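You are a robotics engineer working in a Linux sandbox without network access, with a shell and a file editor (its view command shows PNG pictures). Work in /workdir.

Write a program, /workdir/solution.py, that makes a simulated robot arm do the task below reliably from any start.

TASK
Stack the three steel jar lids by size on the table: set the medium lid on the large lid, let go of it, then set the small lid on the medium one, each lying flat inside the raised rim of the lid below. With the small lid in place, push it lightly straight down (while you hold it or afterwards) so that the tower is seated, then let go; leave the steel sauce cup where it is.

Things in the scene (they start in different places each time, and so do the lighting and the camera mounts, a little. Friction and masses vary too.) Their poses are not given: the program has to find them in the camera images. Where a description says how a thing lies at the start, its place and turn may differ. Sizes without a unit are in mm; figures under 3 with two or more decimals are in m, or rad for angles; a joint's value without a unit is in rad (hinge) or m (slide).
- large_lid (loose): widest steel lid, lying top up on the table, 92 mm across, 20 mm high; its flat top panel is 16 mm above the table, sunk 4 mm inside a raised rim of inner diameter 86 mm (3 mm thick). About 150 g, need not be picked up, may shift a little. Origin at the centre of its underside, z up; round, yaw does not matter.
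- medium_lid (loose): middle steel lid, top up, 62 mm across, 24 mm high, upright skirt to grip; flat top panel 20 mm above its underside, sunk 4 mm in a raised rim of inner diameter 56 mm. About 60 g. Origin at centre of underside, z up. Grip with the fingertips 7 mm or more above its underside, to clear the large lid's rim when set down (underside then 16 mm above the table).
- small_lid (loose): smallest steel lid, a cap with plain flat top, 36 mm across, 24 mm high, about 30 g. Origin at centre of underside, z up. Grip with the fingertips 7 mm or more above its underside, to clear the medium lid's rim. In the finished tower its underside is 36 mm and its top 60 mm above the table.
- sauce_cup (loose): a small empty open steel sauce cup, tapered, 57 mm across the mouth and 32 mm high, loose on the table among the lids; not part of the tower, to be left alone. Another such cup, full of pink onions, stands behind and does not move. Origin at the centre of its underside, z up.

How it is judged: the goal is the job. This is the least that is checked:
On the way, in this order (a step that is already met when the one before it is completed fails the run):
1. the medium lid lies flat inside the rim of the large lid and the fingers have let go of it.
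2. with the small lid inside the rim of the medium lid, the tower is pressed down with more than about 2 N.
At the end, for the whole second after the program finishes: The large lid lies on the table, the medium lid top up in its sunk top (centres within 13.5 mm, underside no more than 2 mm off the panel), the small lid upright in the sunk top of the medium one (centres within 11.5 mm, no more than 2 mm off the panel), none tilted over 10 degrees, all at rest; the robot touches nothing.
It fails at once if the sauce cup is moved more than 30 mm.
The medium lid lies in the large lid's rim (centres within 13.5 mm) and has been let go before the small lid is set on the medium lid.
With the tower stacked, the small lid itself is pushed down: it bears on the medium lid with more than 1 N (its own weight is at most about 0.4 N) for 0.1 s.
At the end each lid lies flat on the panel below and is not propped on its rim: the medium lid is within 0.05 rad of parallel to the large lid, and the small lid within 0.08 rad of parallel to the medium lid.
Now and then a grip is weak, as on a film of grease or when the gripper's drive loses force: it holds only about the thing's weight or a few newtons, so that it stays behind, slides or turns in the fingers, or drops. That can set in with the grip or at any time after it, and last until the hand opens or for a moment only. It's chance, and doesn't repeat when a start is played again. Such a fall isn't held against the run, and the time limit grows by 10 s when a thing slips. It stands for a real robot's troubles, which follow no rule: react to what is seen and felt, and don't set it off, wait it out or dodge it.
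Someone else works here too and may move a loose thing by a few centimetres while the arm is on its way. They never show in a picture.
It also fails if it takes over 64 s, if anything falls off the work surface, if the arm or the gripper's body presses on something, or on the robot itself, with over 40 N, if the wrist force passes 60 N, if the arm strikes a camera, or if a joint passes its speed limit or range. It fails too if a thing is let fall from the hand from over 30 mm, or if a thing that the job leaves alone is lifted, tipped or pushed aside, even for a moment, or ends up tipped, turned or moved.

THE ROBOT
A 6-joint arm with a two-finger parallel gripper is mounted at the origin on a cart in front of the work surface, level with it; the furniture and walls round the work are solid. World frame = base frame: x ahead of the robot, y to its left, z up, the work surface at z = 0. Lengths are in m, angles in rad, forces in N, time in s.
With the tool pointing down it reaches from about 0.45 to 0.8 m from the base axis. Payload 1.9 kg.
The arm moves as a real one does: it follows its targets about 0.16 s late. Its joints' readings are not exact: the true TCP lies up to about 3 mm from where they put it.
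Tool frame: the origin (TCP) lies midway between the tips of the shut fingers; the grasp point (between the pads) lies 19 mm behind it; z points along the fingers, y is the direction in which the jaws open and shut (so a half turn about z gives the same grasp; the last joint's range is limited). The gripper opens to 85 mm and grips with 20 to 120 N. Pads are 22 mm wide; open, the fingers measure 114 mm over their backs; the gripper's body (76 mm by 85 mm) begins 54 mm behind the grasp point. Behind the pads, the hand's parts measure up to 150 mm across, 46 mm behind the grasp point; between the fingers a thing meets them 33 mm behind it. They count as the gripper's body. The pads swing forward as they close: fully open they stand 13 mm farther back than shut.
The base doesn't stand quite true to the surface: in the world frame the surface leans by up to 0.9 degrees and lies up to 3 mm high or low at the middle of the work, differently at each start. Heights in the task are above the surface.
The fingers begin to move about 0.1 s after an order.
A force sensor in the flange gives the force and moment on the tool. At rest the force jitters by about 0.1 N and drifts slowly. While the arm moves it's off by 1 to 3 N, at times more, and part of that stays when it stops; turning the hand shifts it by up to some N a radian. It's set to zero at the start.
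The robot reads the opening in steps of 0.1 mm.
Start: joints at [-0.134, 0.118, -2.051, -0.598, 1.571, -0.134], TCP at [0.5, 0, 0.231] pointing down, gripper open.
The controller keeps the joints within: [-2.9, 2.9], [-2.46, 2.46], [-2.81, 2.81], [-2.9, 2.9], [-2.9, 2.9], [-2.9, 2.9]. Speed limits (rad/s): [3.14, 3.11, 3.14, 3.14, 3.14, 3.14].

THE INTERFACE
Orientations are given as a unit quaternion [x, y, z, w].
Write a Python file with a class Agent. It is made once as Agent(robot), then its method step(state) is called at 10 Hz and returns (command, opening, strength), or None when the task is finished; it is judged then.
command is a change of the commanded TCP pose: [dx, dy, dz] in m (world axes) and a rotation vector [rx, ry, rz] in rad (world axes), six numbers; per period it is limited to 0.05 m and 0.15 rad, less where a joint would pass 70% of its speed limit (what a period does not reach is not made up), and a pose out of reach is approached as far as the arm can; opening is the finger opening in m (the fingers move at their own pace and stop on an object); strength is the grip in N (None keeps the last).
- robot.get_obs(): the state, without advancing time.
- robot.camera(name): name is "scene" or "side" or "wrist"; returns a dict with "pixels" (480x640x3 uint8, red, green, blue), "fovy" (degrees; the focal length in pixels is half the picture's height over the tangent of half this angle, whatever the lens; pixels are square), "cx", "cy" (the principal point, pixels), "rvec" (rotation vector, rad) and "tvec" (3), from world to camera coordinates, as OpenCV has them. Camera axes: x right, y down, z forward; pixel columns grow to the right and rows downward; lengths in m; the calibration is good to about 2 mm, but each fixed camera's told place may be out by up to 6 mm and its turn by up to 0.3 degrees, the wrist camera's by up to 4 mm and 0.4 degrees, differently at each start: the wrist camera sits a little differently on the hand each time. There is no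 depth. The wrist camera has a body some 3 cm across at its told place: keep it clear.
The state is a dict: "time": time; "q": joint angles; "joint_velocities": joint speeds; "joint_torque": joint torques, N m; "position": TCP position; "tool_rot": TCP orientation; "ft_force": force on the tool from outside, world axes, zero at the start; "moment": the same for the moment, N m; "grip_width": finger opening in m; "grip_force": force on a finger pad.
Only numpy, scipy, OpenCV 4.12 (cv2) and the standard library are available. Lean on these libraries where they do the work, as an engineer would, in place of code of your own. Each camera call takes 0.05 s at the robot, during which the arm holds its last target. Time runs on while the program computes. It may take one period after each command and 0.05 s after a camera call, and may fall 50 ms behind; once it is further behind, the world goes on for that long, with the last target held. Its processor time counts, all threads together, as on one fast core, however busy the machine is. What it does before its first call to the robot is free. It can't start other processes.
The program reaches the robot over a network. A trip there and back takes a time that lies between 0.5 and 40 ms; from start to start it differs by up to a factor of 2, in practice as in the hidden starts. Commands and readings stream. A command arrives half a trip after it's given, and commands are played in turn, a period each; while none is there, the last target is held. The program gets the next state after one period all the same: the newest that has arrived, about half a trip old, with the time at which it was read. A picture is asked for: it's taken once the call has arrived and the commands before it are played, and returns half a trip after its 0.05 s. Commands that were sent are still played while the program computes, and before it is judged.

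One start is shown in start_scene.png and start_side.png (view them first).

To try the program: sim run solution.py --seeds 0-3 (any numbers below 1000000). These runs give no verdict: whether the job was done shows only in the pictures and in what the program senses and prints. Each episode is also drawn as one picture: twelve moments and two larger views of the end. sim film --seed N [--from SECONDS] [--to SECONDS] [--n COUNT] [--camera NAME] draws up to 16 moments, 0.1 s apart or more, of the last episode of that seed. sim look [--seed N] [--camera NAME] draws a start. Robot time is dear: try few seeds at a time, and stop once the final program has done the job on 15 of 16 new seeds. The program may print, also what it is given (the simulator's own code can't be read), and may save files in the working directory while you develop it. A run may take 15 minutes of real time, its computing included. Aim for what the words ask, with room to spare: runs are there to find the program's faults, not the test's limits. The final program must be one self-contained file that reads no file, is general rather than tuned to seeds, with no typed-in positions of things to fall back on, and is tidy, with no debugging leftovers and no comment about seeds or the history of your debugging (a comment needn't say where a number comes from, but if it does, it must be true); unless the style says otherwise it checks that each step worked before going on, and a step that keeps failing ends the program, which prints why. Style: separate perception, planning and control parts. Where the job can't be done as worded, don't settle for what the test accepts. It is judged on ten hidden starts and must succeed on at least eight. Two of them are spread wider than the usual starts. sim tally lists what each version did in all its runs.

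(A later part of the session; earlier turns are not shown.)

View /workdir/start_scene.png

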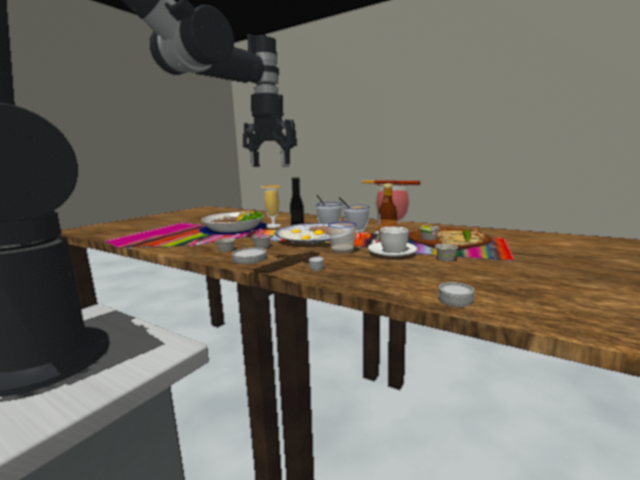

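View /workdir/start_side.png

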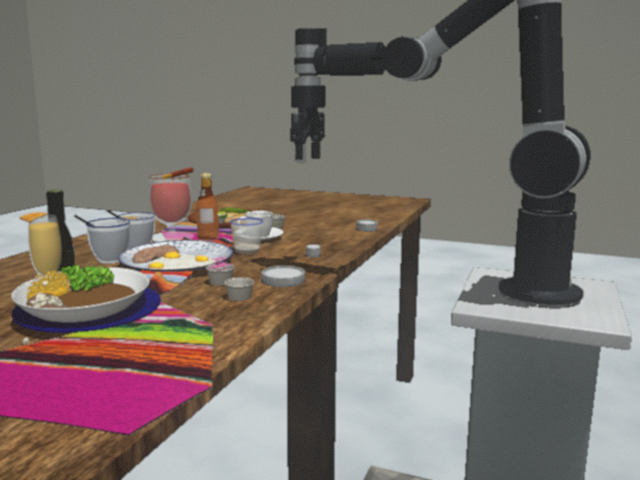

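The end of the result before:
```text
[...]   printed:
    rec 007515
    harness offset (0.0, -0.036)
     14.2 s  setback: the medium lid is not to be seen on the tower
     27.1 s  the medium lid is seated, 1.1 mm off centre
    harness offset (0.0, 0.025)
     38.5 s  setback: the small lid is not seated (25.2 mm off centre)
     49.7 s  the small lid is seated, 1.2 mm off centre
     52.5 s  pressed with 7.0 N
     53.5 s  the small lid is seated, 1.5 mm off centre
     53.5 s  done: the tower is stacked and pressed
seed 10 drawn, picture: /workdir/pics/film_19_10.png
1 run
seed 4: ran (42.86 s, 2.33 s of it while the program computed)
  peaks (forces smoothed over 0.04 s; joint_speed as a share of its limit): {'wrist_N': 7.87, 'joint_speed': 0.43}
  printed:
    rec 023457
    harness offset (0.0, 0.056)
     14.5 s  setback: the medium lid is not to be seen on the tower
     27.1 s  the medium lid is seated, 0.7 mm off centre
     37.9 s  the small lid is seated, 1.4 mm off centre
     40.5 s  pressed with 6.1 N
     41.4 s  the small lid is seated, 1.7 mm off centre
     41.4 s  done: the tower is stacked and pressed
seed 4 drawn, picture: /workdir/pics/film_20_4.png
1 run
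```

```bash
cd /workdir; python3 dev/show.py 285872 34 45 | grep -v cup | grep -v ' 0.[345][0-9] 0'; cp m0.png m1.png;  python3 dev/show.py 023457 14 24 | grep -v cup| grep -v ' 0.[34][0-9] 0'
```

View /workdir/m1.png

View /workdir/m0.png

```text
PIC 35.0 [529.5 -83.4  93.3] None
      large lid  [531.2 -82.3  -1.8] [529.4 -82.4  -2.2] 0.94 0.81
      medium lid steel [530.4 -81.4  13.8] [530.6 -81.5  13.3] 0.90 0.71
      medium lid steel [529.4 -82.4  13.8] [530.6 -81.5  13.3] 0.90 0.71
      small lid steel [541.6 -87.5  33.3] [540.8 -88.   32.9] 0.82 0.77
PIC 36.5 [530.6 -82.6  94.4] None
      large lid  [530.4 -82.4  -2.2] [529.4 -82.3  -2.1] 0.95 0.89
      medium lid steel [530.4 -81.3  13.9] [530.7 -81.6  13.5] 0.92 0.75
      medium lid steel [529.4 -82.3  13.9] [530.6 -81.6  13.5] 0.92 0.75
      small lid steel [540.7 -88.6  33.5] [540.5 -88.1  32.4] 0.89 0.81
      small lid steel [540.7 -69.6  33.5] [541.3 -68.3  33.3] 0.62 0.40
PIC 37.5 [539.8 -86.9  82.4] None
      large lid  [529.4 -82.3  -2.1] [528.9 -82.4  -2. ] 0.94 0.78
      medium lid steel [529.9 -81.4  14. ] [529.8 -81.6  12.9] 0.92 0.76
      medium lid steel [528.9 -82.4  14. ] [529.8 -81.6  12.9] 0.92 0.76
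      small lid steel [540.8 -87.6  32.9] [540.4 -87.8  33.1] 0.71 0.65
      small lid  [540.5 -88.1  32.4] [538.4 -88.1  29.8] 0.83 0.50
PIC 38.8 [538.8 -88.2  41.7] None
      small lid  [537.4 -88.1  29.8] [537.6 -88.2  30.6] 0.78 0.46
      small lid steel [539.4 -89.1  29.8] [539.5 -87.9  32.8] 0.62 0.61
      small lid  [534.4 -89.1  24.8] [536.2 -88.4  27.8] 0.71 0.41
      small lid  [531.4 -89.1  19.8] [533.3 -88.7  22.8] 0.68 0.33
PIC 40.0 [537.5 -87.8  63.1] small lid
      small lid steel [538.2 -89.8  51.6] [537.1 -88.9  54.6] 0.65 0.43
      small lid  [533.2 -90.8  46.6] [534.9 -90.2  49.6] 0.62 0.42
      small lid steel [536.2 -89.8  46.6] [535.1 -89.8  49.6] 0.64 0.50
      small lid  [530.2 -90.8  41.6] [531.9 -90.9  44.6] 0.81 0.41
PIC 40.6 [532.9 -81.4  67. ] small lid
      small lid steel [532.2 -83.8  53.4] [531.4 -82.6  56.4] 0.62 0.50
      small lid  [527.2 -83.8  48.4] [529.3 -84.1  51.4] 0.72 0.50
      small lid steel [530.2 -82.8  48.4] [529.5 -83.4  51.4] 0.63 0.51
      small lid  [524.2 -84.8  43.4] [526.1 -84.5  46.4] 0.70 0.39
      large lid  [528.9 -82.4  -2. ] [528.9 -82.4  -1.7] 0.89 0.52
      medium lid steel [529.9 -81.4  14.3] [530.3 -82.2  14.1] 0.95 0.49
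      medium lid steel [528.9 -82.4  14.3] [530.3 -82.2  14.2] 0.95 0.49
PIC 44.9 [529.1 -81.1  92.5] None
      large lid  [529.9 -82.4  -1.7] [529.2 -82.6  -2.1] 0.93 0.80
      medium lid steel [530.2 -82.6  13.9] [530.5 -82.3  13.2] 1.00 0.82
      medium lid steel [529.2 -82.6  13.9] [530.5 -82.3  13.2] 1.00 0.83
      small lid steel [537.5 -82.3  33.2] [537.7 -82.2  32.2] 1.00 0.85
PIC 14.4 [542.4 -51.7  93.2] None
      large lid  [542.2 -52.2  -2.4] [542.2 -52.2  -2.3] 1.00 0.97
PIC 15.7 [542.8 -52.3  93.9] None
      large lid  [542.2 -52.2  -2.3] [542.2 -52.2  -2.3] 0.99 0.96
      large lid  [536.2  26.8  -2.3] [534.7  29.8  -9.8] 0.59 0.23
PIC 17.0 [541.8 -52.1 198.6] None
      large lid  [542.3 -52.4   0. ] [542.2 -52.1  -2.4] 0.96 0.96
      medium lid  [ 576.3 -157.4    0. ] [ 574.4 -164.   -14.4] 0.67 0.51
      medium lid  [636.3 173.6   0. ] [636.7 175.6  -4.5] 0.65 0.54
      medium lid  [540.3  29.6   0. ] [540.2  30.4  -4.5] 0.98 0.85
PIC 19.5 [540.8  29.9  47.2] None
      medium lid  [539.2  29.4  -4.5] [539.5  29.5  -4.1] 1.00 0.99
      large lid  [541.2 -53.1  -2.4] [541.5 -53.4  -2.7] 1.00 0.92
PIC 20.6 [539.4  30.5   3. ] None
      medium lid  [539.5  29.5  -4.1] [539.2  29.5  -3.6] 1.00 0.83
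      medium lid steel [539.5  28.5  -4.1] [539.3  29.3  -3.3] 1.00 0.66
      medium lid  [537.5  30.5  -9.1] [538.6  30.2  -6.1] 0.92 0.75
      medium lid  [537.5  32.5 -14.1] [538.   31.5 -11.1] 0.55 0.43
PIC 22.1 [540.2  29.4  58.5] medium lid
      medium lid  [539.8  29.7  51.1] [539.7  29.4  51.7] 1.00 0.69
      medium lid steel [539.8  28.7  51.1] [539.8  29.2  51.9] 1.00 0.62
      medium lid  [537.8  30.7  46.1] [539.1  30.1  49.1] 0.86 0.61
      medium lid  [536.8  31.7  41.1] [538.3  31.3  44.1] 0.70 0.43
PIC 23.1 [541.9 -52.7  60.6] medium lid
      medium lid  [541.6 -52.9  53.5] [541.5 -52.8  53.8] 1.00 0.54
      medium lid steel [541.6 -52.9  53.5] [541.5 -52.8  53.8] 1.00 0.77
      medium lid  [539.6 -50.9  48.5] [540.8 -51.9  51.5] 1.00 0.56
      medium lid steel [539.6 -51.9  48.5] [540.9 -52.1  51.5] 0.94 0.73
      medium lid steel [539.6 -49.9  43.5] [539.9 -51.   46.5] 0.85 0.53
      large lid  [541.5 -53.4  -2.7] [541.4 -53.2  -2.4] 0.94 0.53
```

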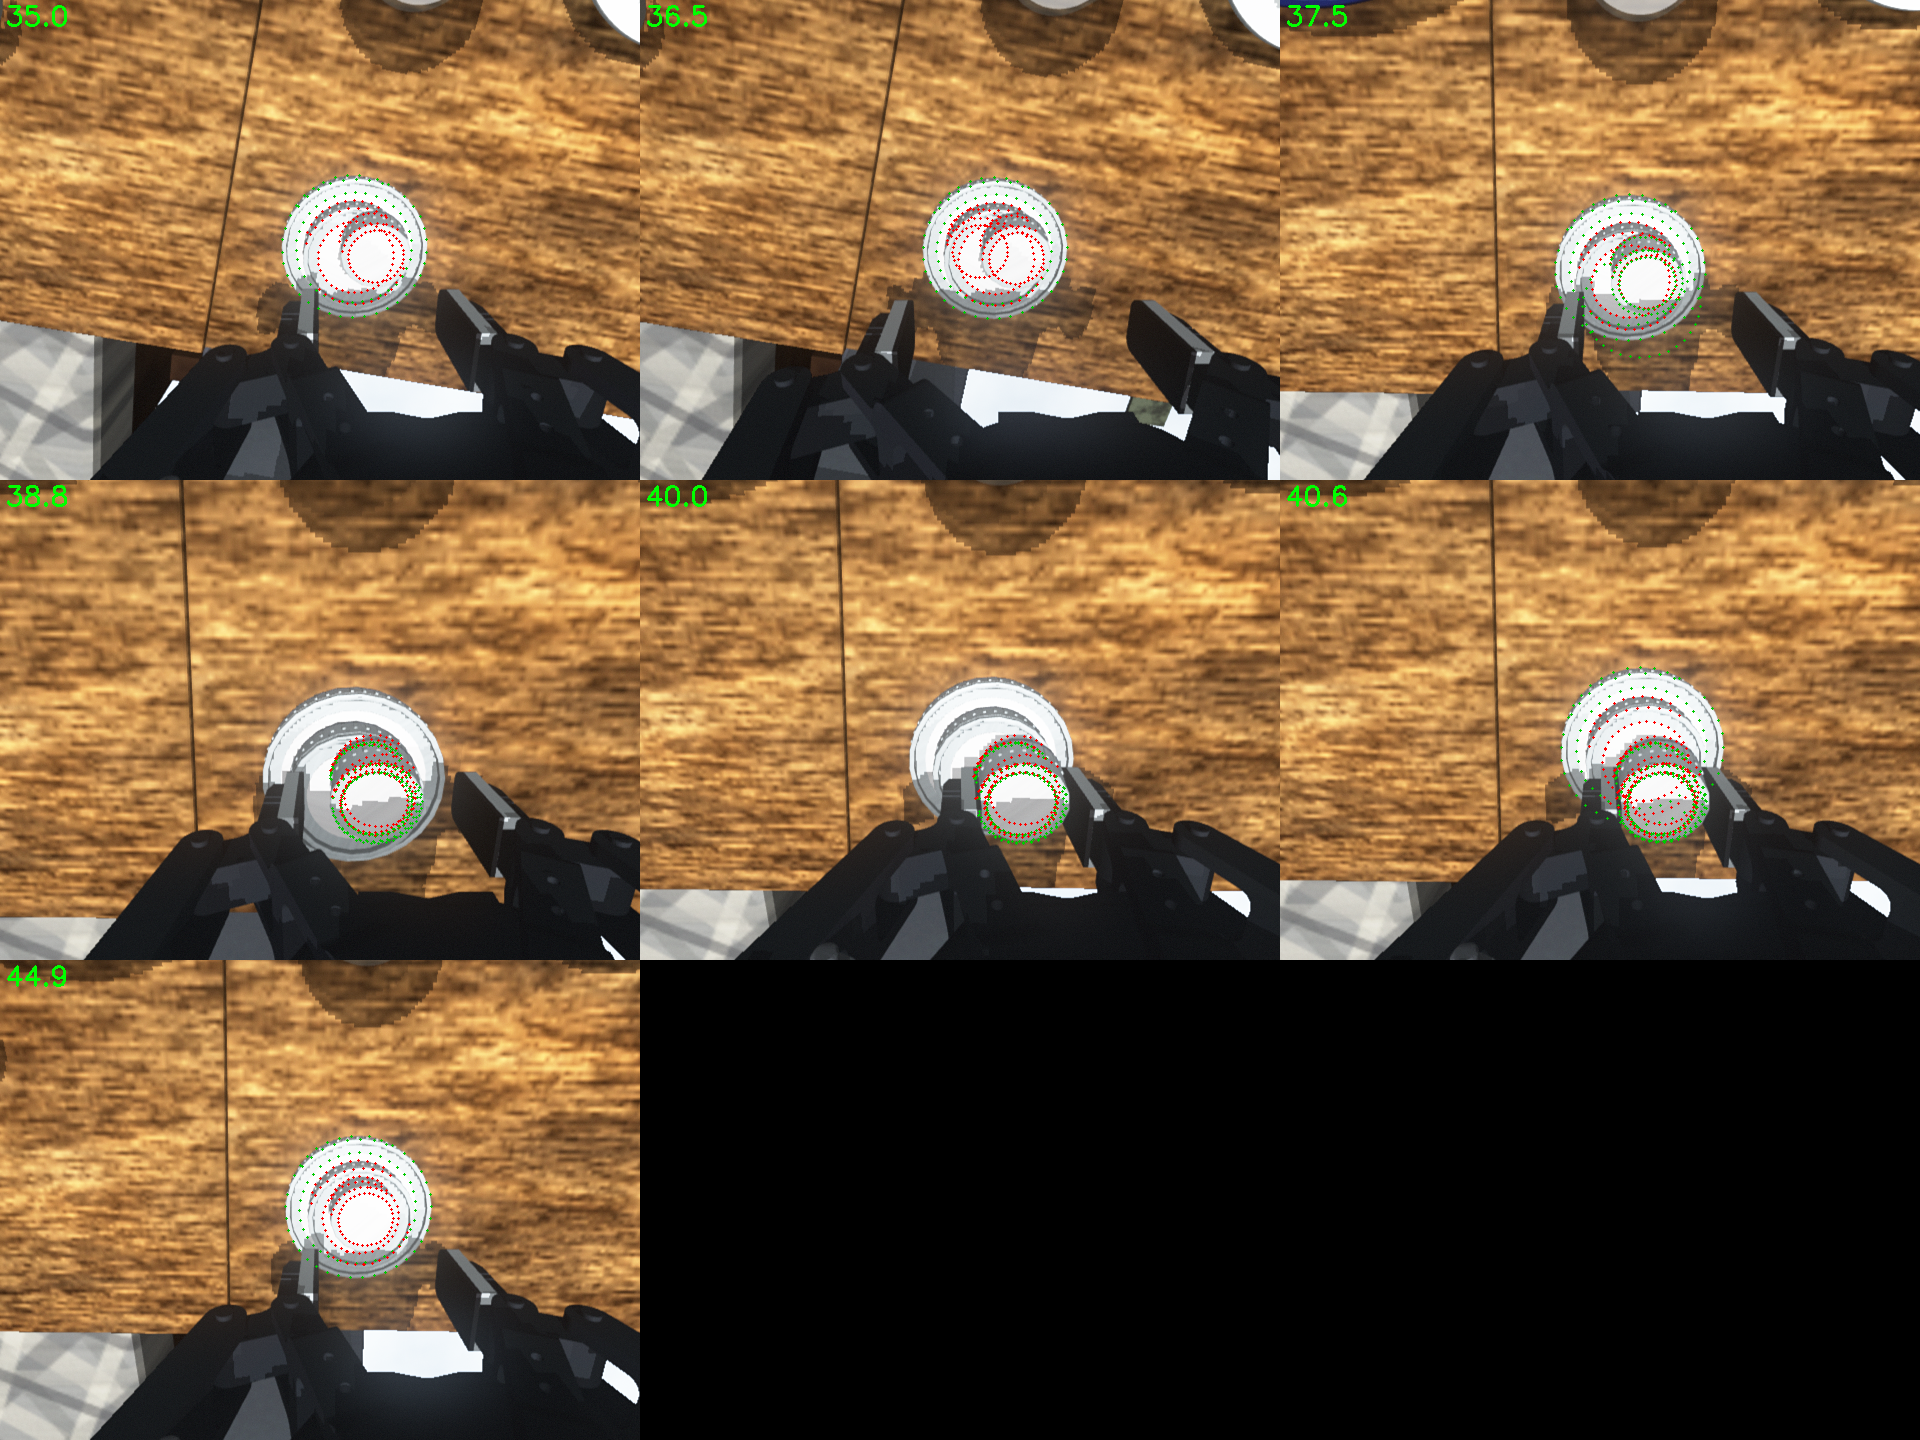

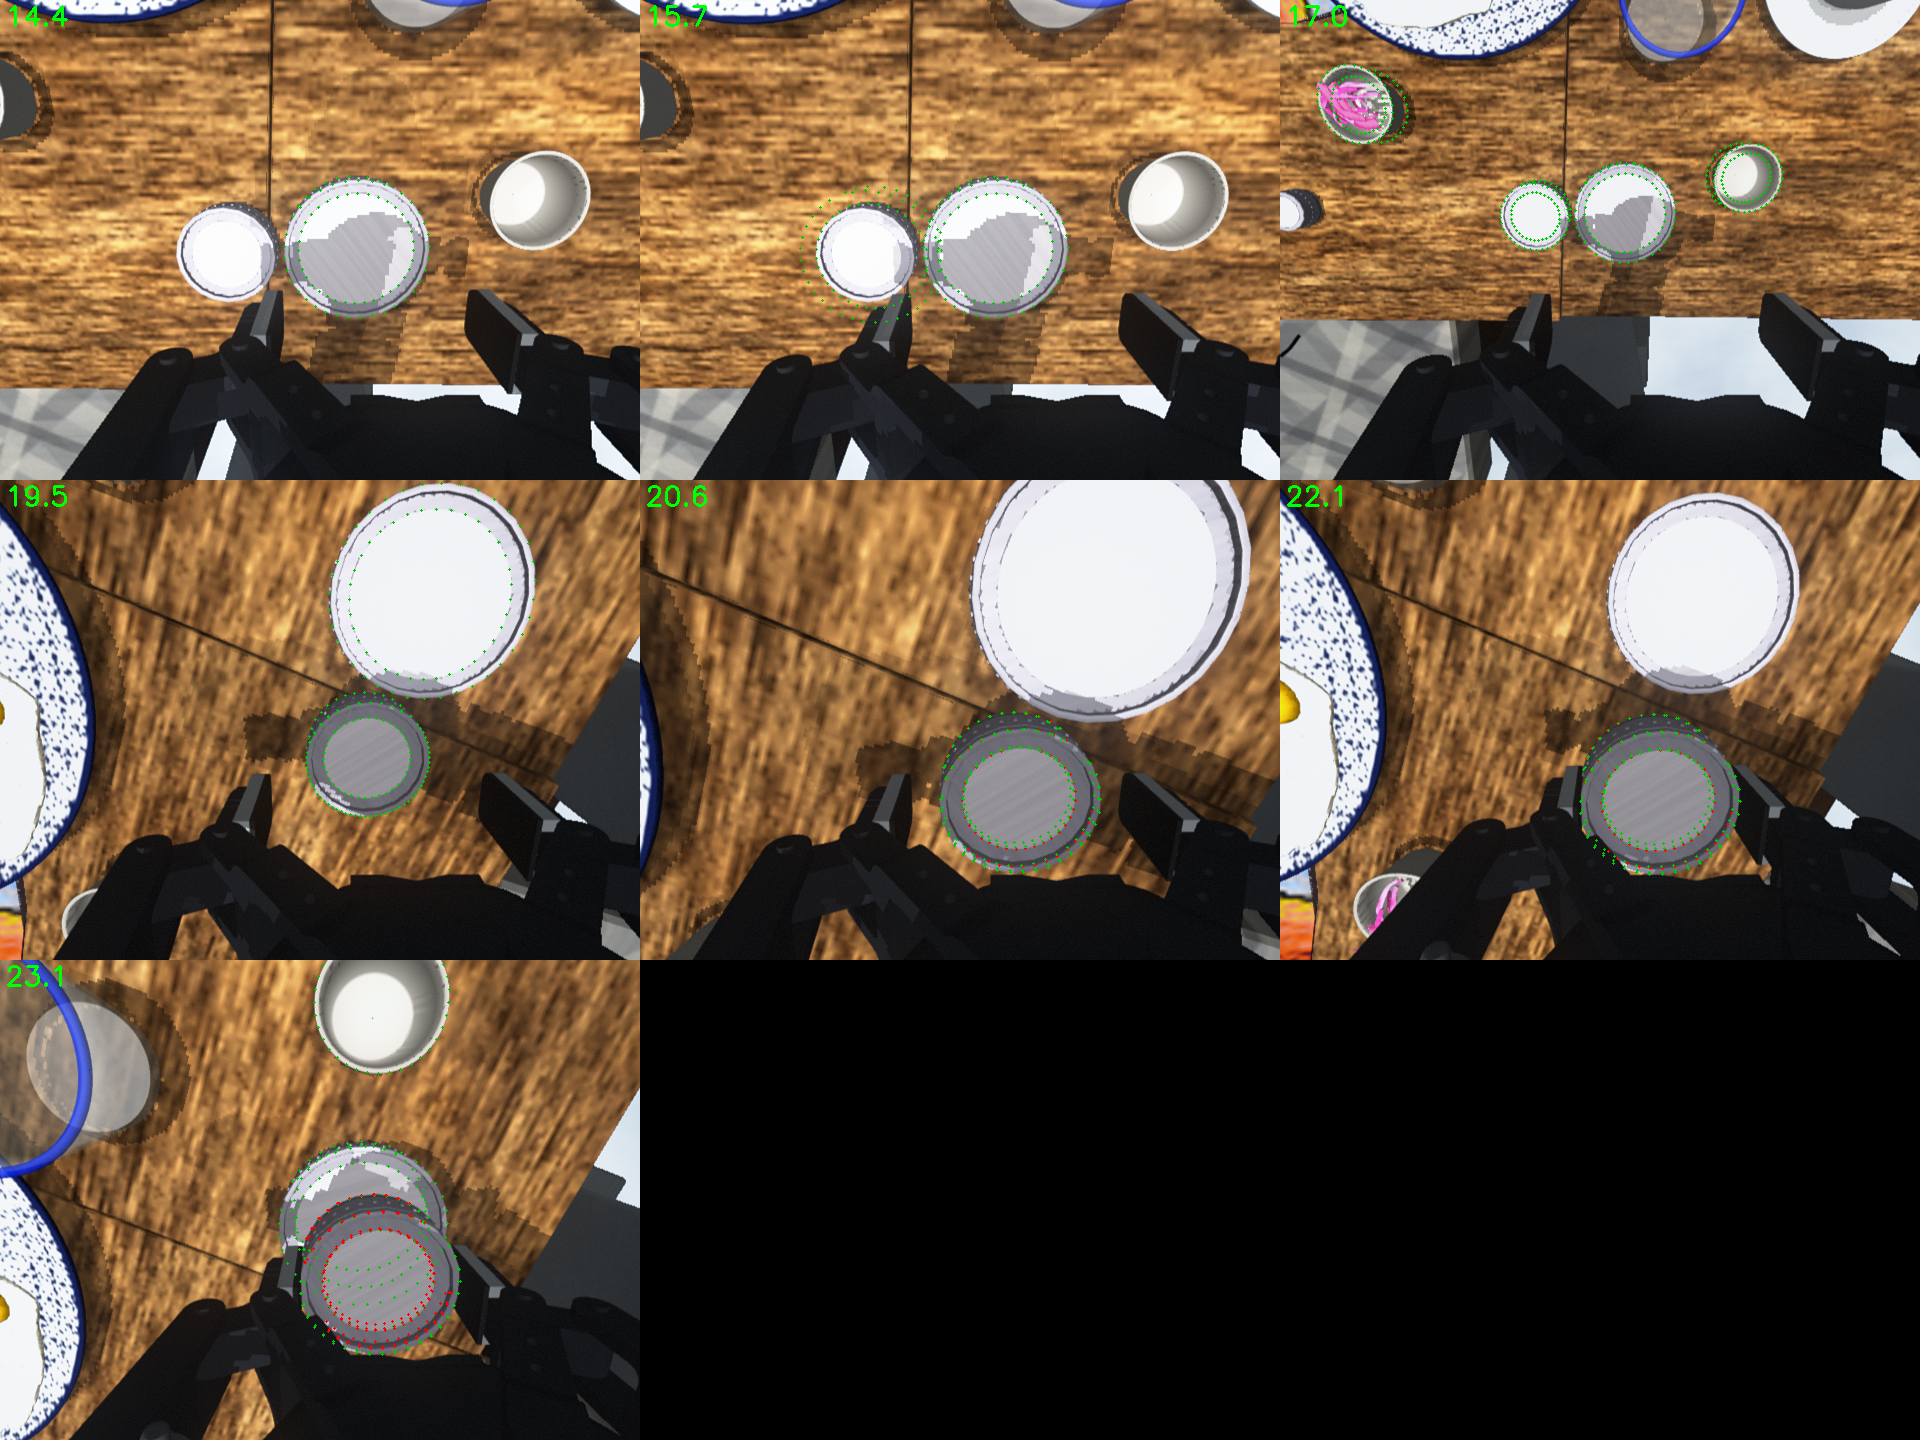

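```bash
cd /workdir; PYTHONPATH=dev python3 - <<'E'
from ed import Ed
with Ed() as e:
    e.sub("    SHADE, the log of blue","        self.wood =",'''    SHADE, the log of blue, parts bright tops from dark walls. TINT, the weakest colour over the
    strongest, parts grey steel from wood and cloth and hardly changes in shadow.
    """

    def __init__(self, shot):
        self.rgb = shot["pixels"]
        colours = cv2.split(self.rgb.astype(np.float32))
        self.blue = colours[2]
        tint = (np.minimum.reduce(colours) + 10) / (np.maximum.reduce(colours) + 10)
        self.channels = cv2.merge([np.log(self.blue + 30), tint])
        self.hsv = cv2.cvtColor(self.rgb, cv2.COLOR_RGB2HSV)
''')
    e.sub("    def clearance(self","\n\ndef find_held",'''    def clearance(self, points, without):
        """Level distance from the points to the nearest lid or cup."""
        gaps = [flat_distance(points, place) - shape.radius for shape, place in self.things(without)]
        return np.min(gaps + [np.ones(points.shape[:-1])], axis=0)
''')
    e.sub("        finger_gap =","\n    return min(np.radians",'''        tips = centre + fingers @ turn
        return (max(0.0, 0.018 - scene.clearance(tips, without).min())
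                + max(0.0, 0.018 - scene.clutter_clearance(tips).min())
                + 0.5 * max(0.0, 0.01 - scene.clutter_clearance(centre + body @ turn).min())
                + 0.002 * abs(yaw - prefer) + 0.001 * abs(yaw))
''')
    e.rep("OVERVIEWS = [(0.52, 0.10, 0.33), (0.52, -0.20, 0.33)]","OVERVIEWS = [(0.52, 0.10, 0.33), (0.52, -0.20, 0.33)]        # TCP places for a survey\nOUTER_OVERVIEWS = [(0.55, 0.30, 0.33), (0.55, -0.40, 0.33)]  # and for lids that it misses")
    e.sub("        views = []\n","    def travel",'''        views = []
        for spots in (OVERVIEWS, OUTER_OVERVIEWS):
            for spot in sorted(spots, key=lambda spot: flat_distance(spot, arm.target)):
                yield from arm.move(spot, yaw=0.0, speed=0.42)
                views.append((yield from arm.look()))
            scene.survey(views)
            if LARGE in scene.lids and not scene.is_complete():
                yield from self.view_tower(MEDIUM if SMALL in scene.lids else SMALL)
            if scene.is_complete():
                return
        missing = [lid.name for lid in (LARGE, MEDIUM, SMALL) if lid not in scene.lids]
        raise Setback(f"no {' or '.join(missing)} to be seen lying top up")

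''')
    e.sub("        for view in views:\n            for shape, position","            seen |= clear",'''        for view in views:
            table = view.clear.copy()
            for shape, position in self.things():
                view.paint_out(table, cylinder(shape, position, margin=0.004))
            clear = view.from_above(table, self.CORNER, self.CELLS, self.CELL) > 0
''')
    e.sub("    def hide(self","    def sample",'''    def paint_out(self, mask, points):
        """Zero the part of a mask that is covered by the convex body the points span."""
        cv2.fillConvexPoly(mask, cv2.convexHull(np.round(self.project(points)).astype(np.int32)), 0)

    def hide(self, points):
        """Mark a convex body as blocking the view."""
        self.paint_out(self.clear, points)

''')
    e.rep('''    def tick(self, target=None, yaw=None):
        target''','''    def grip_is_firm(self):
        return self.state["grip_force"] > 0.4 * self.GRIP

    def command(self, target=None, yaw=None):
        target''')
    e.sub("        yield command, self.opening, self.GRIP","    def wait",'''        return command, self.opening, self.GRIP

    def tick(self, target=None, yaw=None):
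        """One period. If the held lid is gone, stop the fingers from coming down on it."""
        yield self.command(target, yaw)
        if self.held and not self.has_grip_on(self.held):
            lid, self.held = self.held, None
            self.opening = release_opening(lid)
            yield self.command(np.append(self.target[:2], max(self.target[2], self.position[2] + 0.005)))
            raise Setback(f"the {lid.name} slipped out of the fingers")

''')
    e.rep("def move(self, path, yaw=None, speed=0.3):","def move(self, path, yaw=None, speed=0.3, guarded=True):")
    e.sub("            push = self.state","                yield from self.tick(self.position + 0.005",'''            if guarded and np.linalg.norm(self.state["ft_force"] - force) > self.BUMP_FORCE:
''')
    e.rep("self.move(np.append(self.target[:2], height))","self.move(np.append(self.target[:2], height), speed=speed, guarded=False)")
    e.rep("def rise_to(self, height):","def rise_to(self, height, speed=0.3):")
    e.sub("        for period in range(10):","    def set_fingers",'''        yield from self.tick()
        for _ in range(12):
            yield from self.tick()
            if (np.abs(self.state["joint_velocities"]).max() < 0.03
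                    and np.linalg.norm(self.position - self.target) < 0.004):
                return
        self.target = self.position  # the controller cut a command short

''')
    e.sub("    def touch_down","    def push",'''    def touch_down(self, point, doubt):
        """Go down until the tool bears on something, expected at `point` give or take `doubt`.

        Returns the force reading of the free tool, or None if nothing was met.
        """
        yield from self.move(point + (doubt + self.LEAD_IN) * UP, speed=0.12)
        yield from self.settle()
        free = yield from self.mean_lift(2)
        while self.position[2] > point[2] - doubt and self.target[2] > point[2] - doubt - 0.004:
            stride = 0.0013 if self.target[2] > point[2] + doubt else 0.0006
            yield from self.tick(self.target - stride * UP)
            if self.state["ft_force"][2] - free > self.TOUCH_FORCE:
                yield from self.tick(self.target + 1.7 * stride * UP)
                return free
        return None

''')
    e.rep("    TOUCH_FORCE = 2.0\n","    TOUCH_FORCE = 2.0\n    LEAD_IN = 0.008  # the arm is stiff and late, so it feels its way from this far above a touch\n")
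    e.rep("doubt=0.018)","doubt=0.01)")
    e.rep("doubt=0.008)","doubt=0.006)")
    e.rep("self.let_go()\n        elif arm.state[\"grip_width\"] > 0.01:","self.let_go()\n        elif arm.opening == 0 and arm.state[\"grip_width\"] > 0.01:")
    e.sub("        arm.held, self.origin = lid, place","    def held_position",'''        if not arm.grip_is_firm():
            raise Setback(f"the grip on the {lid.name} is weak")
        arm.held, self.origin = lid, place
        self.in_hand = arm.turn.inv().apply(place - arm.position) * [1, 0, 1]
        yield from arm.rise_to(arm.target[2] + scene.lids[LARGE][2] + CARRY_HEIGHT - place[2], speed=0.15)
        sag = self.measure_held((yield from arm.look()))
        if sag > 0.004 or not arm.grip_is_firm():
            raise Setback(f"the {lid.name} is not held firmly (it sank {1000 * sag:.0f} mm)")

''')
E
cat solution.py; OMP_NUM_THREADS=1 python3 dev/t6.py 1 388923 203443 732209 285872 | grep -v tower
```

```text
"""Stack three steel jar lids by size and press the tower down.

Perception  fits the lids' circular edges in the wrist camera's pictures.
Planning    chooses the turn of the hand, the grasp height and the carrying route.
Control     turns motions into 10 Hz commands and watches force and grip.
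Agent       sequences the job, checks every step and recovers from setbacks.
"""
from collections import Counter
from dataclasses import dataclass

import cv2
import numpy as np
from scipy.ndimage import binary_opening, distance_transform_edt, gaussian_filter1d, map_coordinates
from scipy.optimize import least_squares
from scipy.spatial.transform import Rotation

cv2.setNumThreads(1)


# ------------------------------------------------------------------ the things and the hand

@dataclass(frozen=True)
class Shape:
    """A round thing, with its origin at the centre of its underside."""
    name: str
    radius: float
    height: float
    panel: float  # height of the surface that carries the next lid
    disc: float   # radius of the brighter disc in the middle of that surface


LARGE = Shape("large lid", 0.046, 0.020, 0.016, 0.0373)
MEDIUM = Shape("medium lid", 0.031, 0.024, 0.020, 0.0224)
SMALL = Shape("small lid", 0.018, 0.024, 0.024, 0.0144)
CUP = Shape("sauce cup", 0.0285, 0.032, 0.0, 0.0)
BELOW = {MEDIUM: LARGE, SMALL: MEDIUM}  # what each lid goes on, in the order of stacking
RIM_WIDTH = 0.003
MAX_OPENING = 0.085
HAND_SPAN = 0.150
UP = np.array([0.0, 0.0, 1.0])


def play(lid):
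    """How far off centre a lid can lie inside the rim of the one below."""
    return BELOW[lid].radius - RIM_WIDTH - lid.radius


def unit_circle(count):
    angles = np.linspace(0, 2 * np.pi, count, endpoint=False)
    return np.column_stack([np.cos(angles), np.sin(angles), np.zeros(count)])


def flat_distance(a, b):
    return np.linalg.norm(np.asarray(a)[..., :2] - np.asarray(b)[..., :2], axis=-1)


def box(xs, ys, zs, count=2):
    """A regular grid of points that fills a box."""
    return np.stack(np.meshgrid(*(np.linspace(*span, count) for span in (xs, ys, zs))), -1).reshape(-1, 3)


def cylinder(shape, position, margin):
    ring = position + unit_circle(24) * (shape.radius + margin)
    return np.vstack([ring, ring + shape.height * UP])


def pad_setback(opening):
    """How far the fingertips stand behind the TCP: the pads swing on links, 13 mm in all."""
    link, shut = 0.0575, -0.0055
    return np.sqrt(link ** 2 - shut ** 2) - np.sqrt(link ** 2 - (shut + opening / 2) ** 2)


def hand_parts(opening):
    """Convex bodies, in the tool frame, that enclose the fingers and the palm."""
    tip, inside = -pad_setback(opening), opening / 2
    finger = np.vstack([box((-0.013, 0.013), (inside, inside + 0.016), (tip, tip - 0.04)),
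                        box((-0.016, 0.016), (inside, inside + 0.03), (tip - 0.04, tip - 0.05))])
    return [finger, finger * [1, -1, 1], box((-0.04, 0.022), (-0.075, 0.075), (-0.08, -0.073))]


# ------------------------------------------------------------------------------- perception

SHADE, TINT = 0, 1


class View:
    """A calibrated picture, with two channels to find edges in.

    SHADE, the log of blue, parts bright tops from dark walls. TINT, the weakest colour over the
    strongest, parts grey steel from wood and cloth and hardly changes in shadow.
    """

    def __init__(self, shot):
        self.rgb = shot["pixels"]
        colours = cv2.split(self.rgb.astype(np.float32))
        self.blue = colours[2]
        tint = (np.minimum.reduce(colours) + 10) / (np.maximum.reduce(colours) + 10)
        self.channels = cv2.merge([np.log(self.blue + 30), tint])
        self.hsv = cv2.cvtColor(self.rgb, cv2.COLOR_RGB2HSV)
        self.wood = cv2.inRange(self.hsv, (6, 70, 20), (24, 255, 255)) // 255
        focal = 0.5 * self.rgb.shape[0] / np.tan(np.radians(shot["fovy"]) / 2)
        lens = np.array([[focal, 0, shot["cx"]], [0, focal, shot["cy"]], [0, 0, 1]])
        turn = Rotation.from_rotvec(shot["rvec"]).as_matrix()
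        self.matrix = lens @ np.column_stack([turn, shot["tvec"]])
        self.eye = -turn.T @ shot["tvec"]
        self.clear = np.ones(self.blue.shape, np.uint8)

    def project(self, points):
        image = points @ self.matrix[:, :3].T + self.matrix[:, 3]
        return (image[..., :2] / image[..., 2:]).astype(np.float32)

    def paint_out(self, mask, points):
        """Zero the part of a mask that is covered by the convex body the points span."""
        cv2.fillConvexPoly(mask, cv2.convexHull(np.round(self.project(points)).astype(np.int32)), 0)

    def hide(self, points):
        """Mark a convex body as blocking the view."""
        self.paint_out(self.clear, points)

    def sample(self, image, points):
        """Values of the image at a 2-D array of world points."""
        return cv2.remap(image, self.project(points), None, cv2.INTER_LINEAR)

    def sees(self, points):
        return self.sample(self.clear, points[None])[0] > 0

    def from_above(self, image, corner, cells, cell):
        """The image redrawn on a level grid (columns along x, rows along y) at the corner's height."""
        grid = np.array([[cell, 0, corner[0]], [0, cell, corner[1]], [0, 0, corner[2]], [0, 0, 1]])
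        return cv2.warpPerspective(image, self.matrix @ grid, tuple(cells),
                                   flags=cv2.INTER_LINEAR | cv2.WARP_INVERSE_MAP)

    def onto_level(self, points, heights):
        """Slide points along their lines of sight to the given heights."""
        rays = points - self.eye
        return self.eye + rays * ((heights - self.eye[2]) / rays[:, 2])[:, None]


@dataclass
class Sighting:
    shape: Shape
    position: np.ndarray
    support: float  # share of the walls' or the disc's edge points in view that were found in place
    score: float    # share of all edge points, in view or not, that were found in place


class Outline:
    """Points on the edges a thing shows to the camera, with the kind of step to expect going outwards."""
    RADIAL = unit_circle(72)

    def __init__(self, shape, position, eye, on_steel):
        facing = self.RADIAL @ (eye - position) - shape.radius
        around, skirt = np.ones(len(facing), bool), facing > 0.012
        # Each ring: radius, height, channel, sign of the step, and where it shows.
        if shape is CUP:
            rings = [(shape.radius, shape.height, SHADE, -1, around)]
        else:
            rings = [(shape.radius, shape.height, SHADE, -1, skirt), (shape.disc, shape.panel, SHADE, -1, around)]
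            if not on_steel:
                rings += [(shape.radius, shape.height, TINT, -1, facing <= 0),
                          (shape.radius, 0.0, TINT, -1, facing > 0)]
            else:
                rings.append((shape.radius, 0.0, SHADE, 1, skirt))
                if shape.panel < shape.height:
                    rings.append((shape.radius - RIM_WIDTH, shape.height, SHADE, 1, facing < -0.06))
        table = np.vstack([np.column_stack([self.RADIAL[shown], np.tile(ring, (shown.sum(), 1))])
                           for *ring, shown in rings])
        self.radial, self.radius, self.height = table[:, :3], table[:, 3], table[:, 4]
        self.channel, self.sign = table[:, 5].astype(int), table[:, 6]
        self.on_disc = self.radius == shape.disc
        self.points = position + self.radial * self.radius[:, None] + np.outer(self.height, UP)


def match_outline(view, shape, guess, reach, on_steel, cell):
    """Score every place within `reach` (x, y) of the guess; return the scores and their corner."""
    top = guess + shape.height * UP
    outline = Outline(shape, guess, view.eye, on_steel)
    offsets = np.round((view.onto_level(outline.points, top[2]) - top)[:, :2] / cell).astype(int)
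    pad = np.abs(offsets).max()
    span = np.ceil(np.asarray(reach) / cell).astype(int) * np.ones(2, int)
    corner, cells = top - np.append(span + pad, 0) * cell, 2 * (span + pad) + 1

    plan = cv2.GaussianBlur(view.from_above(view.channels, corner, cells, cell), (0, 0), 1.0)
    clear = cv2.erode(view.from_above(view.clear, corner, cells, cell), np.ones((5, 5), np.uint8))
    scores = 0
    for channel in np.unique(outline.channel):
        slope = np.dstack(np.gradient(plan[..., channel])[::-1])
        slope *= (clear / (np.linalg.norm(slope, axis=2) + (0.03, 0.05)[channel]))[..., None]
        mine = outline.channel == channel
        kernel = np.zeros((2 * pad + 1, 2 * pad + 1, 2), np.float32)
        np.add.at(kernel, (offsets[mine, 1] + pad, offsets[mine, 0] + pad),
                  outline.radial[mine, :2] * outline.sign[mine, None] / len(offsets))
        scores = scores + cv2.matchTemplate(slope, kernel, cv2.TM_CCORR)
    return scores, guess - np.append(span, 0) * cell


def best_places(scores, corner, cell, count, floor):
    """Places of the highest local maxima of a score map."""
    rows, columns = np.nonzero((scores >= cv2.dilate(scores, np.ones((9, 9), np.uint8))) & (scores > floor))
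    order = np.argsort(-scores[rows, columns])[:count]
    return [corner + cell * np.array([columns[i], rows[i], 0]) for i in order]


def fit_outline(view, shape, guess, on_steel, height_doubt):
    """Refine a position, its height included, on the steps found near the expected edges."""
    position = guess
    for window in (0.0035, 0.0025, 0.0025):
        outline = Outline(shape, position, view.eye, on_steel)
        index = np.arange(len(outline.points))
        steps, stride = np.linspace(-window, window, 33, retstep=True)
        profiles = view.sample(view.channels, outline.points[:, None] + outline.radial[:, None] * steps[:, None])
        profiles = profiles[index, :, outline.channel] * outline.sign[:, None]
        rise = gaussian_filter1d(profiles, 0.0004 / stride, axis=1, order=1, mode="nearest") * 0.001 / stride
        peak = rise.argmax(axis=1)
        seen = view.sees(outline.points)
        found = seen & (rise[index, peak] > np.where(outline.channel == TINT, 0.08, 0.012))
        if found.sum() < 15:
            return Sighting(shape, position, 0.0, 0.0)
        edges = (outline.points + outline.radial * steps[peak, None])[found]

        def misses(p):
            return flat_distance(view.onto_level(edges, p[2] + outline.height[found]), p) - outline.radius[found]

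        def cost(p):
            miss = misses(p) / 0.0004
            return np.append(np.sign(miss) * np.sqrt(np.log1p(miss ** 2)), 2 * (p[2] - guess[2]) / height_doubt)

        limits = np.array([0.01, 0.01, height_doubt])
        position = least_squares(cost, position, bounds=(guess - limits, guess + limits),
                                 x_scale=0.001, max_nfev=10).x
    found[found] = np.abs(misses(position)) < 0.0009
    # Strong light washes the disc out and shadow dims the walls, so either may vouch for the lid.
    support = max(np.sum(found & part) / max(np.sum(seen & part), 24) for part in (outline.on_disc, ~outline.on_disc))
    return Sighting(shape, position, support, found.mean())


def kind_of_top(view, sighting):
    """A "flat" top is as bright as its edge, a "hollow" one has a darker wall, a "filled" one has colour."""
    shape = sighting.shape
    radii = np.linspace(0.05, 1, 20) * shape.radius
    spokes = sighting.position + shape.height * UP + unit_circle(48)[:, None] * radii[:, None]
    spokes = spokes[view.sees(spokes[:, -1])]
    blue = view.sample(view.blue, spokes)
    evenness = np.median(blue[:, 13:16].mean(axis=1) / (blue[:, 17:].max(axis=1) + 1))
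    coloured = np.mean(view.sample(view.hsv[..., 1], spokes[:, :16]) > 64)
    return "filled" if coloured > 0.15 else "flat" if evenness > 0.9 else "hollow"


def sightings(view, shape, guess, reach, height_doubt, on_steel=False, count=2, need=0.65):
    """Well supported fits of a shape near a guess, the best first."""
    def places(centre, span, cell, most):
        return best_places(*match_outline(view, shape, centre, span, on_steel, cell), cell, most, floor=0.08)

    if np.max(reach) > 0.04:
        # The outline changes with the line of sight, so match again around each rough place.
        starts = [near for rough in places(guess, reach, 0.002, count) for near in places(rough, 0.012, 0.001, 1)]
    else:
        starts = places(guess, reach, 0.001, count)
    if on_steel and count > 1:
        starts.append(guess)  # among the tower's many rings the right match may not stand out
    fits = [fit_outline(view, shape, start, on_steel, height_doubt) for start in starts]
    return sorted((fit for fit in fits if fit.support > need), key=lambda fit: -fit.score)


class Scene:
    """What is known of the table: where the lids and cups are, the front edge and the clutter."""
    CELL = 0.005
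    CORNER = np.array([0.3, -0.7, 0.0])  # the mapped area spans the arm's reach
    CELLS = (120, 280)
    SEARCH_REACH = (0.17, 0.42)

    def __init__(self):
        self.lids = {}
        self.cups = []
        self.edge = None
        self.clutter_distance = None

    def survey(self, views):
        """Start afresh from overview pictures."""
        self.lids, self.cups = {}, []
        self.search(views, (LARGE, MEDIUM, SMALL))
        for view in views:
            self.note_cups(view, np.append(view.eye[:2], 0.0), self.SEARCH_REACH)
        seen = np.zeros(self.CELLS[::-1], bool)
        bare = seen.copy()
        for view in views:
            table = view.clear.copy()
            for shape, position in self.things():
                view.paint_out(table, cylinder(shape, position, margin=0.004))
            clear = view.from_above(table, self.CORNER, self.CELLS, self.CELL) > 0
            seen |= clear
            bare |= clear & (view.from_above(view.wood, self.CORNER, self.CELLS, self.CELL) > 0)
        front = int(np.median(bare[bare.any(axis=1)].argmax(axis=1)))
        clutter = seen & ~bare
        clutter[:, :front + 3] = False
        self.edge = self.CORNER[0] + front * self.CELL
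        self.clutter_distance = distance_transform_edt(~binary_opening(clutter, np.ones((2, 2)))) * self.CELL

    def search(self, views, lids):
        """Look for lids anywhere on the table in the pictures; return whether all were found."""
        found = {}
        for lid in lids:
            fits = [fit for view in views
                    for fit in sightings(view, lid, np.append(view.eye[:2], 0.0), self.SEARCH_REACH, 0.025, count=4)
                    if fit.score > 0.42 and kind_of_top(view, fit) == "flat"]
            if fits:
                found[lid] = max(fits, key=lambda fit: fit.score).position
        self.lids.update(found)
        return len(found) == len(lids)

    def note_cups(self, view, centre, reach):
        for fit in sightings(view, CUP, centre, reach, height_doubt=0.025, count=4):
            if (fit.support > 0.75 and abs(fit.position[2] - centre[2]) < 0.024 and kind_of_top(view, fit) == "hollow"
                    and all(flat_distance(fit.position, lid) > CUP.radius for lid in self.lids.values())):
                self.cups = [cup for cup in self.cups if flat_distance(cup, fit.position) > 0.05]
< truncated lines 316-560 >
...ride = 0.0013 if self.target[2] > point[2] + doubt else 0.0006
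            yield from self.tick(self.target - stride * UP)
            if self.state["ft_force"][2] - free > self.TOUCH_FORCE:
                yield from self.tick(self.target + 1.7 * stride * UP)
                return free
        return None

    def push(self, force, free):
        """Bear down with about `force`; return whether it was felt for half a second."""
        felt, floor = 0, self.target[2] - 0.006
        for _ in range(25):
            load = self.state["ft_force"][2] - free
            felt = felt + 1 if load > 0.7 * force else 0
            if felt >= 5 or self.target[2] < floor:
                break
            yield from self.tick(self.target - np.clip(0.00004 * (force - load), -0.0005, 0.0005) * UP)
        return felt >= 5

    def look(self):
        """A wrist picture taken at rest, with the hand's own parts marked as hiding the table."""
        yield from self.settle()
        view = View(self.robot.camera("wrist"))
        self.state = self.robot.get_obs()
        for part in hand_parts(self.state["grip_width"]):
            view.hide(self.position + self.turn.apply(part))
        return view


# ------------------------------------------------------------------------------------ the job

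class Agent:
    MAX_SETBACKS = 4  # of any one step
    PRESS_FORCE = 6.0

    def __init__(self, robot):
        self.robot = robot
        self.scene = Scene()
        self.arm = None
        self.in_hand = None  # the held lid's position in the tool frame
        self.origin = None   # where the held lid was picked up
        self.job = self.run()

    def step(self, state):
        if self.arm is None:
            self.arm = Arm(self.robot, state)
        self.arm.state = state
        return next(self.job, None)

    def report(self, text):
        print(f"{self.arm.state['time']:5.1f} s  {text}")

    def run(self):
        """Do whichever step the scene calls for next, until the tower stands and is pressed."""
        setbacks = Counter()
        step, lid, trouble = "find the lids", None, False
        while True:
            try:
                if not self.scene.is_complete() or (trouble and not (yield from self.find_nearby(lid))):
                    yield from self.take_stock()
                trouble = False
                lid = next((lid for lid in BELOW if not self.scene.is_seated(lid)), None)
                if lid is None:
                    step = "press the tower"
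                    yield from self.press()
                    self.report("done: the tower is stacked and pressed")
                    return
                step = f"stack the {lid.name}"
                yield from self.pick(lid)
                yield from self.place(lid)
                yield from self.check_tower(lid)
            except Setback as setback:
                self.report(f"setback: {setback}")
                setbacks[step] += 1
                trouble = True
                yield from self.free_hand()
                if setbacks[step] >= self.MAX_SETBACKS:
                    self.report(f"giving up: could not {step} ({setback})")
                    return

    def find_nearby(self, lid):
        """After a setback, look for a lid on the tower and on the table around the hand."""
        arm, scene = self.arm, self.scene
        if lid is None:
            return False
        if flat_distance(arm.target, scene.lids[LARGE]) < 0.1 and lid in (yield from self.view_tower(lid)):
            return True
        yield from arm.rise_to(SEARCH_HEIGHT)
        view = yield from arm.look()
        scene.search([view], [LARGE])
        return scene.search([view], [lid])

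    def take_stock(self):
        """Survey the table, and look on the tower for the lids that are not on it."""
        arm, scene = self.arm, self.scene
        views = []
        for spots in (OVERVIEWS, OUTER_OVERVIEWS):
            for spot in sorted(spots, key=lambda spot: flat_distance(spot, arm.target)):
                yield from arm.move(spot, yaw=0.0, speed=0.42)
                views.append((yield from arm.look()))
            scene.survey(views)
            if LARGE in scene.lids and not scene.is_complete():
                yield from self.view_tower(MEDIUM if SMALL in scene.lids else SMALL)
            if scene.is_complete():
                return
        missing = [lid.name for lid in (LARGE, MEDIUM, SMALL) if lid not in scene.lids]
        raise Setback(f"no {' or '.join(missing)} to be seen lying top up")

    def travel(self, point, yaw):
        """Bring the empty hand to a point, passing over everything loose on the table."""
        arm = self.arm
        if flat_distance(point, arm.target) > 0.015 or abs(yaw - arm.yaw) > 0.01:
            safe = self.scene.lids[LARGE][2] + TRAVEL_HEIGHT
            yield from arm.rise_to(safe)
            yield from arm.move(np.append(point[:2], max(point[2], safe)), yaw, speed=0.42)
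        if np.linalg.norm(point - arm.target) > 1e-4:
            yield from arm.move(point)

    def view_tower(self, top):
        yield from self.travel(self.scene.lids[LARGE] + TRAVEL_HEIGHT * UP, self.arm.yaw)
        return self.scene.read_tower((yield from self.arm.look()), top)

    def check_tower(self, top):
        found = yield from self.view_tower(top)
        for lid in BELOW:
            if lid not in found:
                raise Setback(f"the {lid.name} is not to be seen on the tower")
            offset = flat_distance(self.scene.lids[lid], self.scene.lids[BELOW[lid]])
            if not self.scene.is_seated(lid):
                raise Setback(f"the {lid.name} is not seated ({1000 * offset:.1f} mm off centre)")
            if lid is top:
                self.report(f"the {lid.name} is seated, {1000 * offset:.1f} mm off centre")
                return

    def locate(self, lid):
        """Look at a lid that lies below the hand, on the table or on the tower."""
        scene = self.scene
        view = yield from self.arm.look()
        near_tower = flat_distance(scene.lids[lid], scene.lids[LARGE]) < LARGE.radius
        if not ((near_tower and lid in scene.read_tower(view, lid)) or scene.find_on_table(view, lid)):
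            raise Setback(f"the {lid.name} is not where it was")
        scene.note_neighbours(view, lid)

    def pick(self, lid):
        """Line up over the lid by sight, grip it, lift it and see how it sits in the hand."""
        arm, scene = self.arm, self.scene
        arm.opening = approach_opening(lid)
        yaw = 0.0
        for _ in range(4):
            place = scene.lids[lid]
            beneath = [other for other, at in scene.lids.items() if flat_distance(at, place) < 0.02]
            yaw = choose_yaw(scene, place, arm.opening, beneath, prefer=yaw)
            yield from self.travel(place + 0.05 * UP, yaw)
            yield from self.locate(lid)
            if (flat_distance(scene.lids[lid], place) > 0.012
                    or abs(choose_yaw(scene, scene.lids[lid], arm.opening, beneath, prefer=yaw) - yaw) > 0.2):
                continue
            place = scene.lids[lid]
            yield from arm.move([place + 0.035 * UP, grasp_point(lid, place)], speed=0.1)
            seen = find_held((yield from arm.look()), lid, place)
            if seen is not None and flat_distance(seen, place) < 0.005:
                break
            yield from arm.rise_to(place[2] + 0.05)
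        else:
            raise Setback(f"could not line up on the {lid.name}")

        yield from arm.set_fingers(0.0)
        if not arm.has_grip_on(lid):
            raise Setback(f"the fingers missed the {lid.name}")
        if not arm.grip_is_firm():
            raise Setback(f"the grip on the {lid.name} is weak")
        arm.held, self.origin = lid, place
        self.in_hand = arm.turn.inv().apply(place - arm.position) * [1, 0, 1]
        yield from arm.rise_to(arm.target[2] + scene.lids[LARGE][2] + CARRY_HEIGHT - place[2], speed=0.15)
        sag = self.measure_held((yield from arm.look()))
        if sag > 0.004 or not arm.grip_is_firm():
            raise Setback(f"the {lid.name} is not held firmly (it sank {1000 * sag:.0f} mm)")

    def held_position(self):
        return self.arm.position + self.arm.turn.apply(self.in_hand)

    def measure_held(self, view):
        """Update the lid's place in the hand; return how far it has sunk since the last look."""
        arm = self.arm
        expected = self.held_position()
        seen = find_held(view, arm.held, expected)
        if seen is None:
            raise Setback(f"the {arm.held.name} does not sit level in the fingers")
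        self.in_hand = arm.turn.inv().apply(seen - arm.position)
        return expected[2] - seen[2]

    def hand_for(self, position, yaw):
        """TCP position that puts the held lid at `position`."""
        turn = Rotation.from_euler("z", yaw - self.arm.yaw) * self.arm.turn
        return position - turn.apply(self.in_hand)

    def place(self, lid):
        """Carry the lid to the tower, line it up by sight, set it down by feel and let go."""
        arm, scene, below = self.arm, self.scene, BELOW[lid]
        height = CARRY_HEIGHT
        for _ in range(4):
            seat = scene.lids[below] + below.panel * UP
            yaw = choose_yaw(scene, seat, release_opening(lid), (LARGE, MEDIUM, SMALL), prefer=arm.yaw)
            hover = self.hand_for(np.append(seat[:2], scene.lids[LARGE][2] + height), yaw)
            yield from arm.move(carry_route(scene, lid, arm.target, hover), yaw, speed=0.27)
            view = yield from arm.look()
            self.measure_held(view)
            view.hide(cylinder(lid, self.held_position(), margin=0.002))
            scene.note_cups(view, scene.lids[LARGE], 0.12)
            if below not in scene.read_tower(view, below):
                height = CARRY_HEIGHT + 0.06  # from higher up the hand hides less
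                continue
            if height == CARRY_HEIGHT and flat_distance(scene.lids[below], seat) < 0.012:
                break
            height = CARRY_HEIGHT
        else:
            raise Setback(f"could not line up on the {below.name}")
        if below in BELOW and not scene.is_seated(below):
            raise Setback(f"the {below.name} is no longer seated")

        seat = scene.lids[below] + below.panel * UP
        yield from arm.touch_down(self.hand_for(seat, arm.yaw), doubt=0.005)
        yield from self.let_go()

    def let_go(self):
        lid, self.arm.held = self.arm.held, None
        yield from self.arm.set_fingers(release_opening(lid))

    def press(self):
        """Push the small lid straight down with the shut fingertips, then check the tower."""
        arm, scene = self.arm, self.scene
        yield from arm.set_fingers(0.0)
        free = yield from arm.touch_down(scene.lids[SMALL] + SMALL.height * UP, doubt=0.006)
        if free is None or not (yield from arm.push(self.PRESS_FORCE, free)):
            raise Setback("no steady push was felt on the small lid")
        self.report(f"pressed with {arm.state['ft_force'][2] - free:.1f} N")
        yield from arm.rise_to(arm.target[2] + 0.015)
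        arm.opening = MAX_OPENING
        yield from self.check_tower(SMALL)

    def free_hand(self):
        """After a setback: put back a lid that is still held, open the hand and rise clear."""
        arm = self.arm
        try:
            if arm.held:
                spot = self.hand_for(self.origin, arm.yaw)
                above = np.append(spot[:2], max(arm.target[2], spot[2] + 0.03))
                yield from arm.move(carry_route(self.scene, arm.held, arm.target, above), speed=0.27)
                yield from arm.touch_down(spot, doubt=0.01)
        except Setback as setback:
            self.report(f"setback: {setback}")
        if arm.held:
            yield from self.let_go()
        elif arm.opening == 0 and arm.state["grip_width"] > 0.01:
            yield from arm.set_fingers(min(MAX_OPENING, arm.state["grip_width"] + 0.014))
        yield from arm.rise_to(TRAVEL_HEIGHT + 0.01)
        arm.opening = MAX_OPENING
388923 0.48s {'large lid': array([595.9,  28. ,   5.6]), 'medium lid': array([ 569.8, -121.2,    6.4]), 'small lid': array([ 532.8, -197.5,    1.8])} [array([522.9, 166.8,  12.8])]
   survey la0.93/0.89 la1.00/0.99 me0.86/0.58 me0.74/0.53 me0.97/0.97 me0.99/0.99 me0.57/0.32 me0.63/0.47 sm0.89/0.65 sm0.93/0.60 sm0.90/0.51
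  7.5 held medium lid [ 0.3 -1.5 -0.8] 0.97/0.68(2) 0.53/0.46(9) 0.97/0.68(3) 0.43/0.39(8) 0.63/0.40(8) 0.42/0.38(12)
  8.7 held medium lid [ 0.1 -1.6 -1.1] 0.97/0.55(2) 0.98/0.77(2) 0.97/0.55(3) 0.97/0.76(3) 0.51/0.34(8) 0.72/0.52(8)
203443 0.46s {'large lid': array([548.9,  47.3,  -0.8]), 'medium lid': array([ 507. , -228.8,   -2. ]), 'small lid': array([497.2, 327.6,  -2.9])} [array([ 551.4, -153.1,    8.1])]
   survey la0.98/0.95 la0.92/0.91 me0.94/0.88 me0.83/0.59 me0.55/0.42 me0.94/0.73 me0.94/0.91 me0.56/0.40 sm0.94/0.66
  7.5 held medium lid [-1.9  1.9 -2. ] 0.98/0.66(3) 0.46/0.33(9) 0.96/0.67(3) 0.44/0.37(8) 0.73/0.44(8) 0.40/0.38(13)
  9.4 held medium lid [-1.5  2.1 -0.8] 0.98/0.53(3) 1.00/0.76(3) 0.98/0.53(3) 0.98/0.76(3) 0.49/0.30(8) 0.72/0.51(8)
  17.7 held small lid [-0.5  2.1 -0.7] 0.95/0.70(2) 0.60/0.33(10) 0.98/0.70(3) 0.47/0.30(11) 0.61/0.42(8) 0.49/0.43(14)
  19.6 held small lid [-1.2  1.7 -2. ] 0.92/0.55(2) 0.81/0.51(4) 0.95/0.51(3) 0.97/0.74(3) 0.66/0.36(8) 0.80/0.58(8)
732209 0.46s {'large lid': array([528.3, 112.4,  -2.5]), 'medium lid': array([ 578.3, -259.8,   -4.8]), 'small lid': array([ 488.2, -417.2,  -10.9])} [array([543.5, 239.2,  10.4])]
   survey la0.99/0.59 la0.99/0.89 me0.85/0.59 me0.69/0.51 me0.94/0.60 me0.61/0.40 me0.97/0.57 sm0.77/0.58
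  13.3 held medium lid [-0.7 -1.5 -2. ] 0.95/0.68(1) 0.54/0.43(9) 0.96/0.70(3) 0.32/0.28(11) 0.66/0.43(8) 0.46/0.43(10)
  15.6 held medium lid [-0.2 -1.3 -0.8] 0.85/0.48(2) 0.96/0.71(2) 0.85/0.48(3) 0.96/0.71(3) 0.49/0.34(8) 0.77/0.47(8)
  24.9 held small lid [-0.3 -1.6  0.2] 0.70/0.51(2) 0.85/0.60(2) 0.65/0.49(3) 0.83/0.62(3) 0.61/0.46(8) 0.86/0.59(8)
  28.1 held small lid [-1.3 -1.8 -2. ] 0.72/0.46(1) 0.91/0.54(3) 0.70/0.43(3) 0.87/0.66(3) 0.51/0.27(9) 0.90/0.60(8)
285872 0.46s {'large lid': array([530.2, -82.9,  -0.7]), 'medium lid': array([ 579.8, -326.6,   -2.1]), 'small lid': array([ 456.8, -155.5,    1.7])} [array([485.5, 242.3,   6.6])]
   survey la0.99/0.97 la0.94/0.92 me0.84/0.57 me0.61/0.51 me0.99/0.95 me0.58/0.43 sm0.76/0.56 sm0.98/0.58
  9.3 held medium lid [-0.6 -1.9 -0.8] 0.98/0.71(2) 0.98/0.66(2) 0.97/0.72(3) 0.45/0.38(11) 0.72/0.50(8) 0.41/0.33(13)
  11.2 held medium lid [-0.6 -2.  -0.8] 1.00/0.55(2) 1.00/0.76(2) 1.00/0.56(3) 1.00/0.77(3) 0.49/0.28(8) 0.85/0.56(8)
  20.6 held medium lid [-0.1 -2.1 -1. ] 0.91/0.51(2) 0.93/0.72(2) 0.93/0.51(3) 0.87/0.70(3) 0.55/0.34(9) 0.67/0.57(8)
  21.2 held medium lid [ 0.1 -2.  -0.8] 0.83/0.48(2) 0.94/0.69(2) 0.90/0.50(3) 0.84/0.67(3) 0.64/0.36(8) 0.67/0.57(8)
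```

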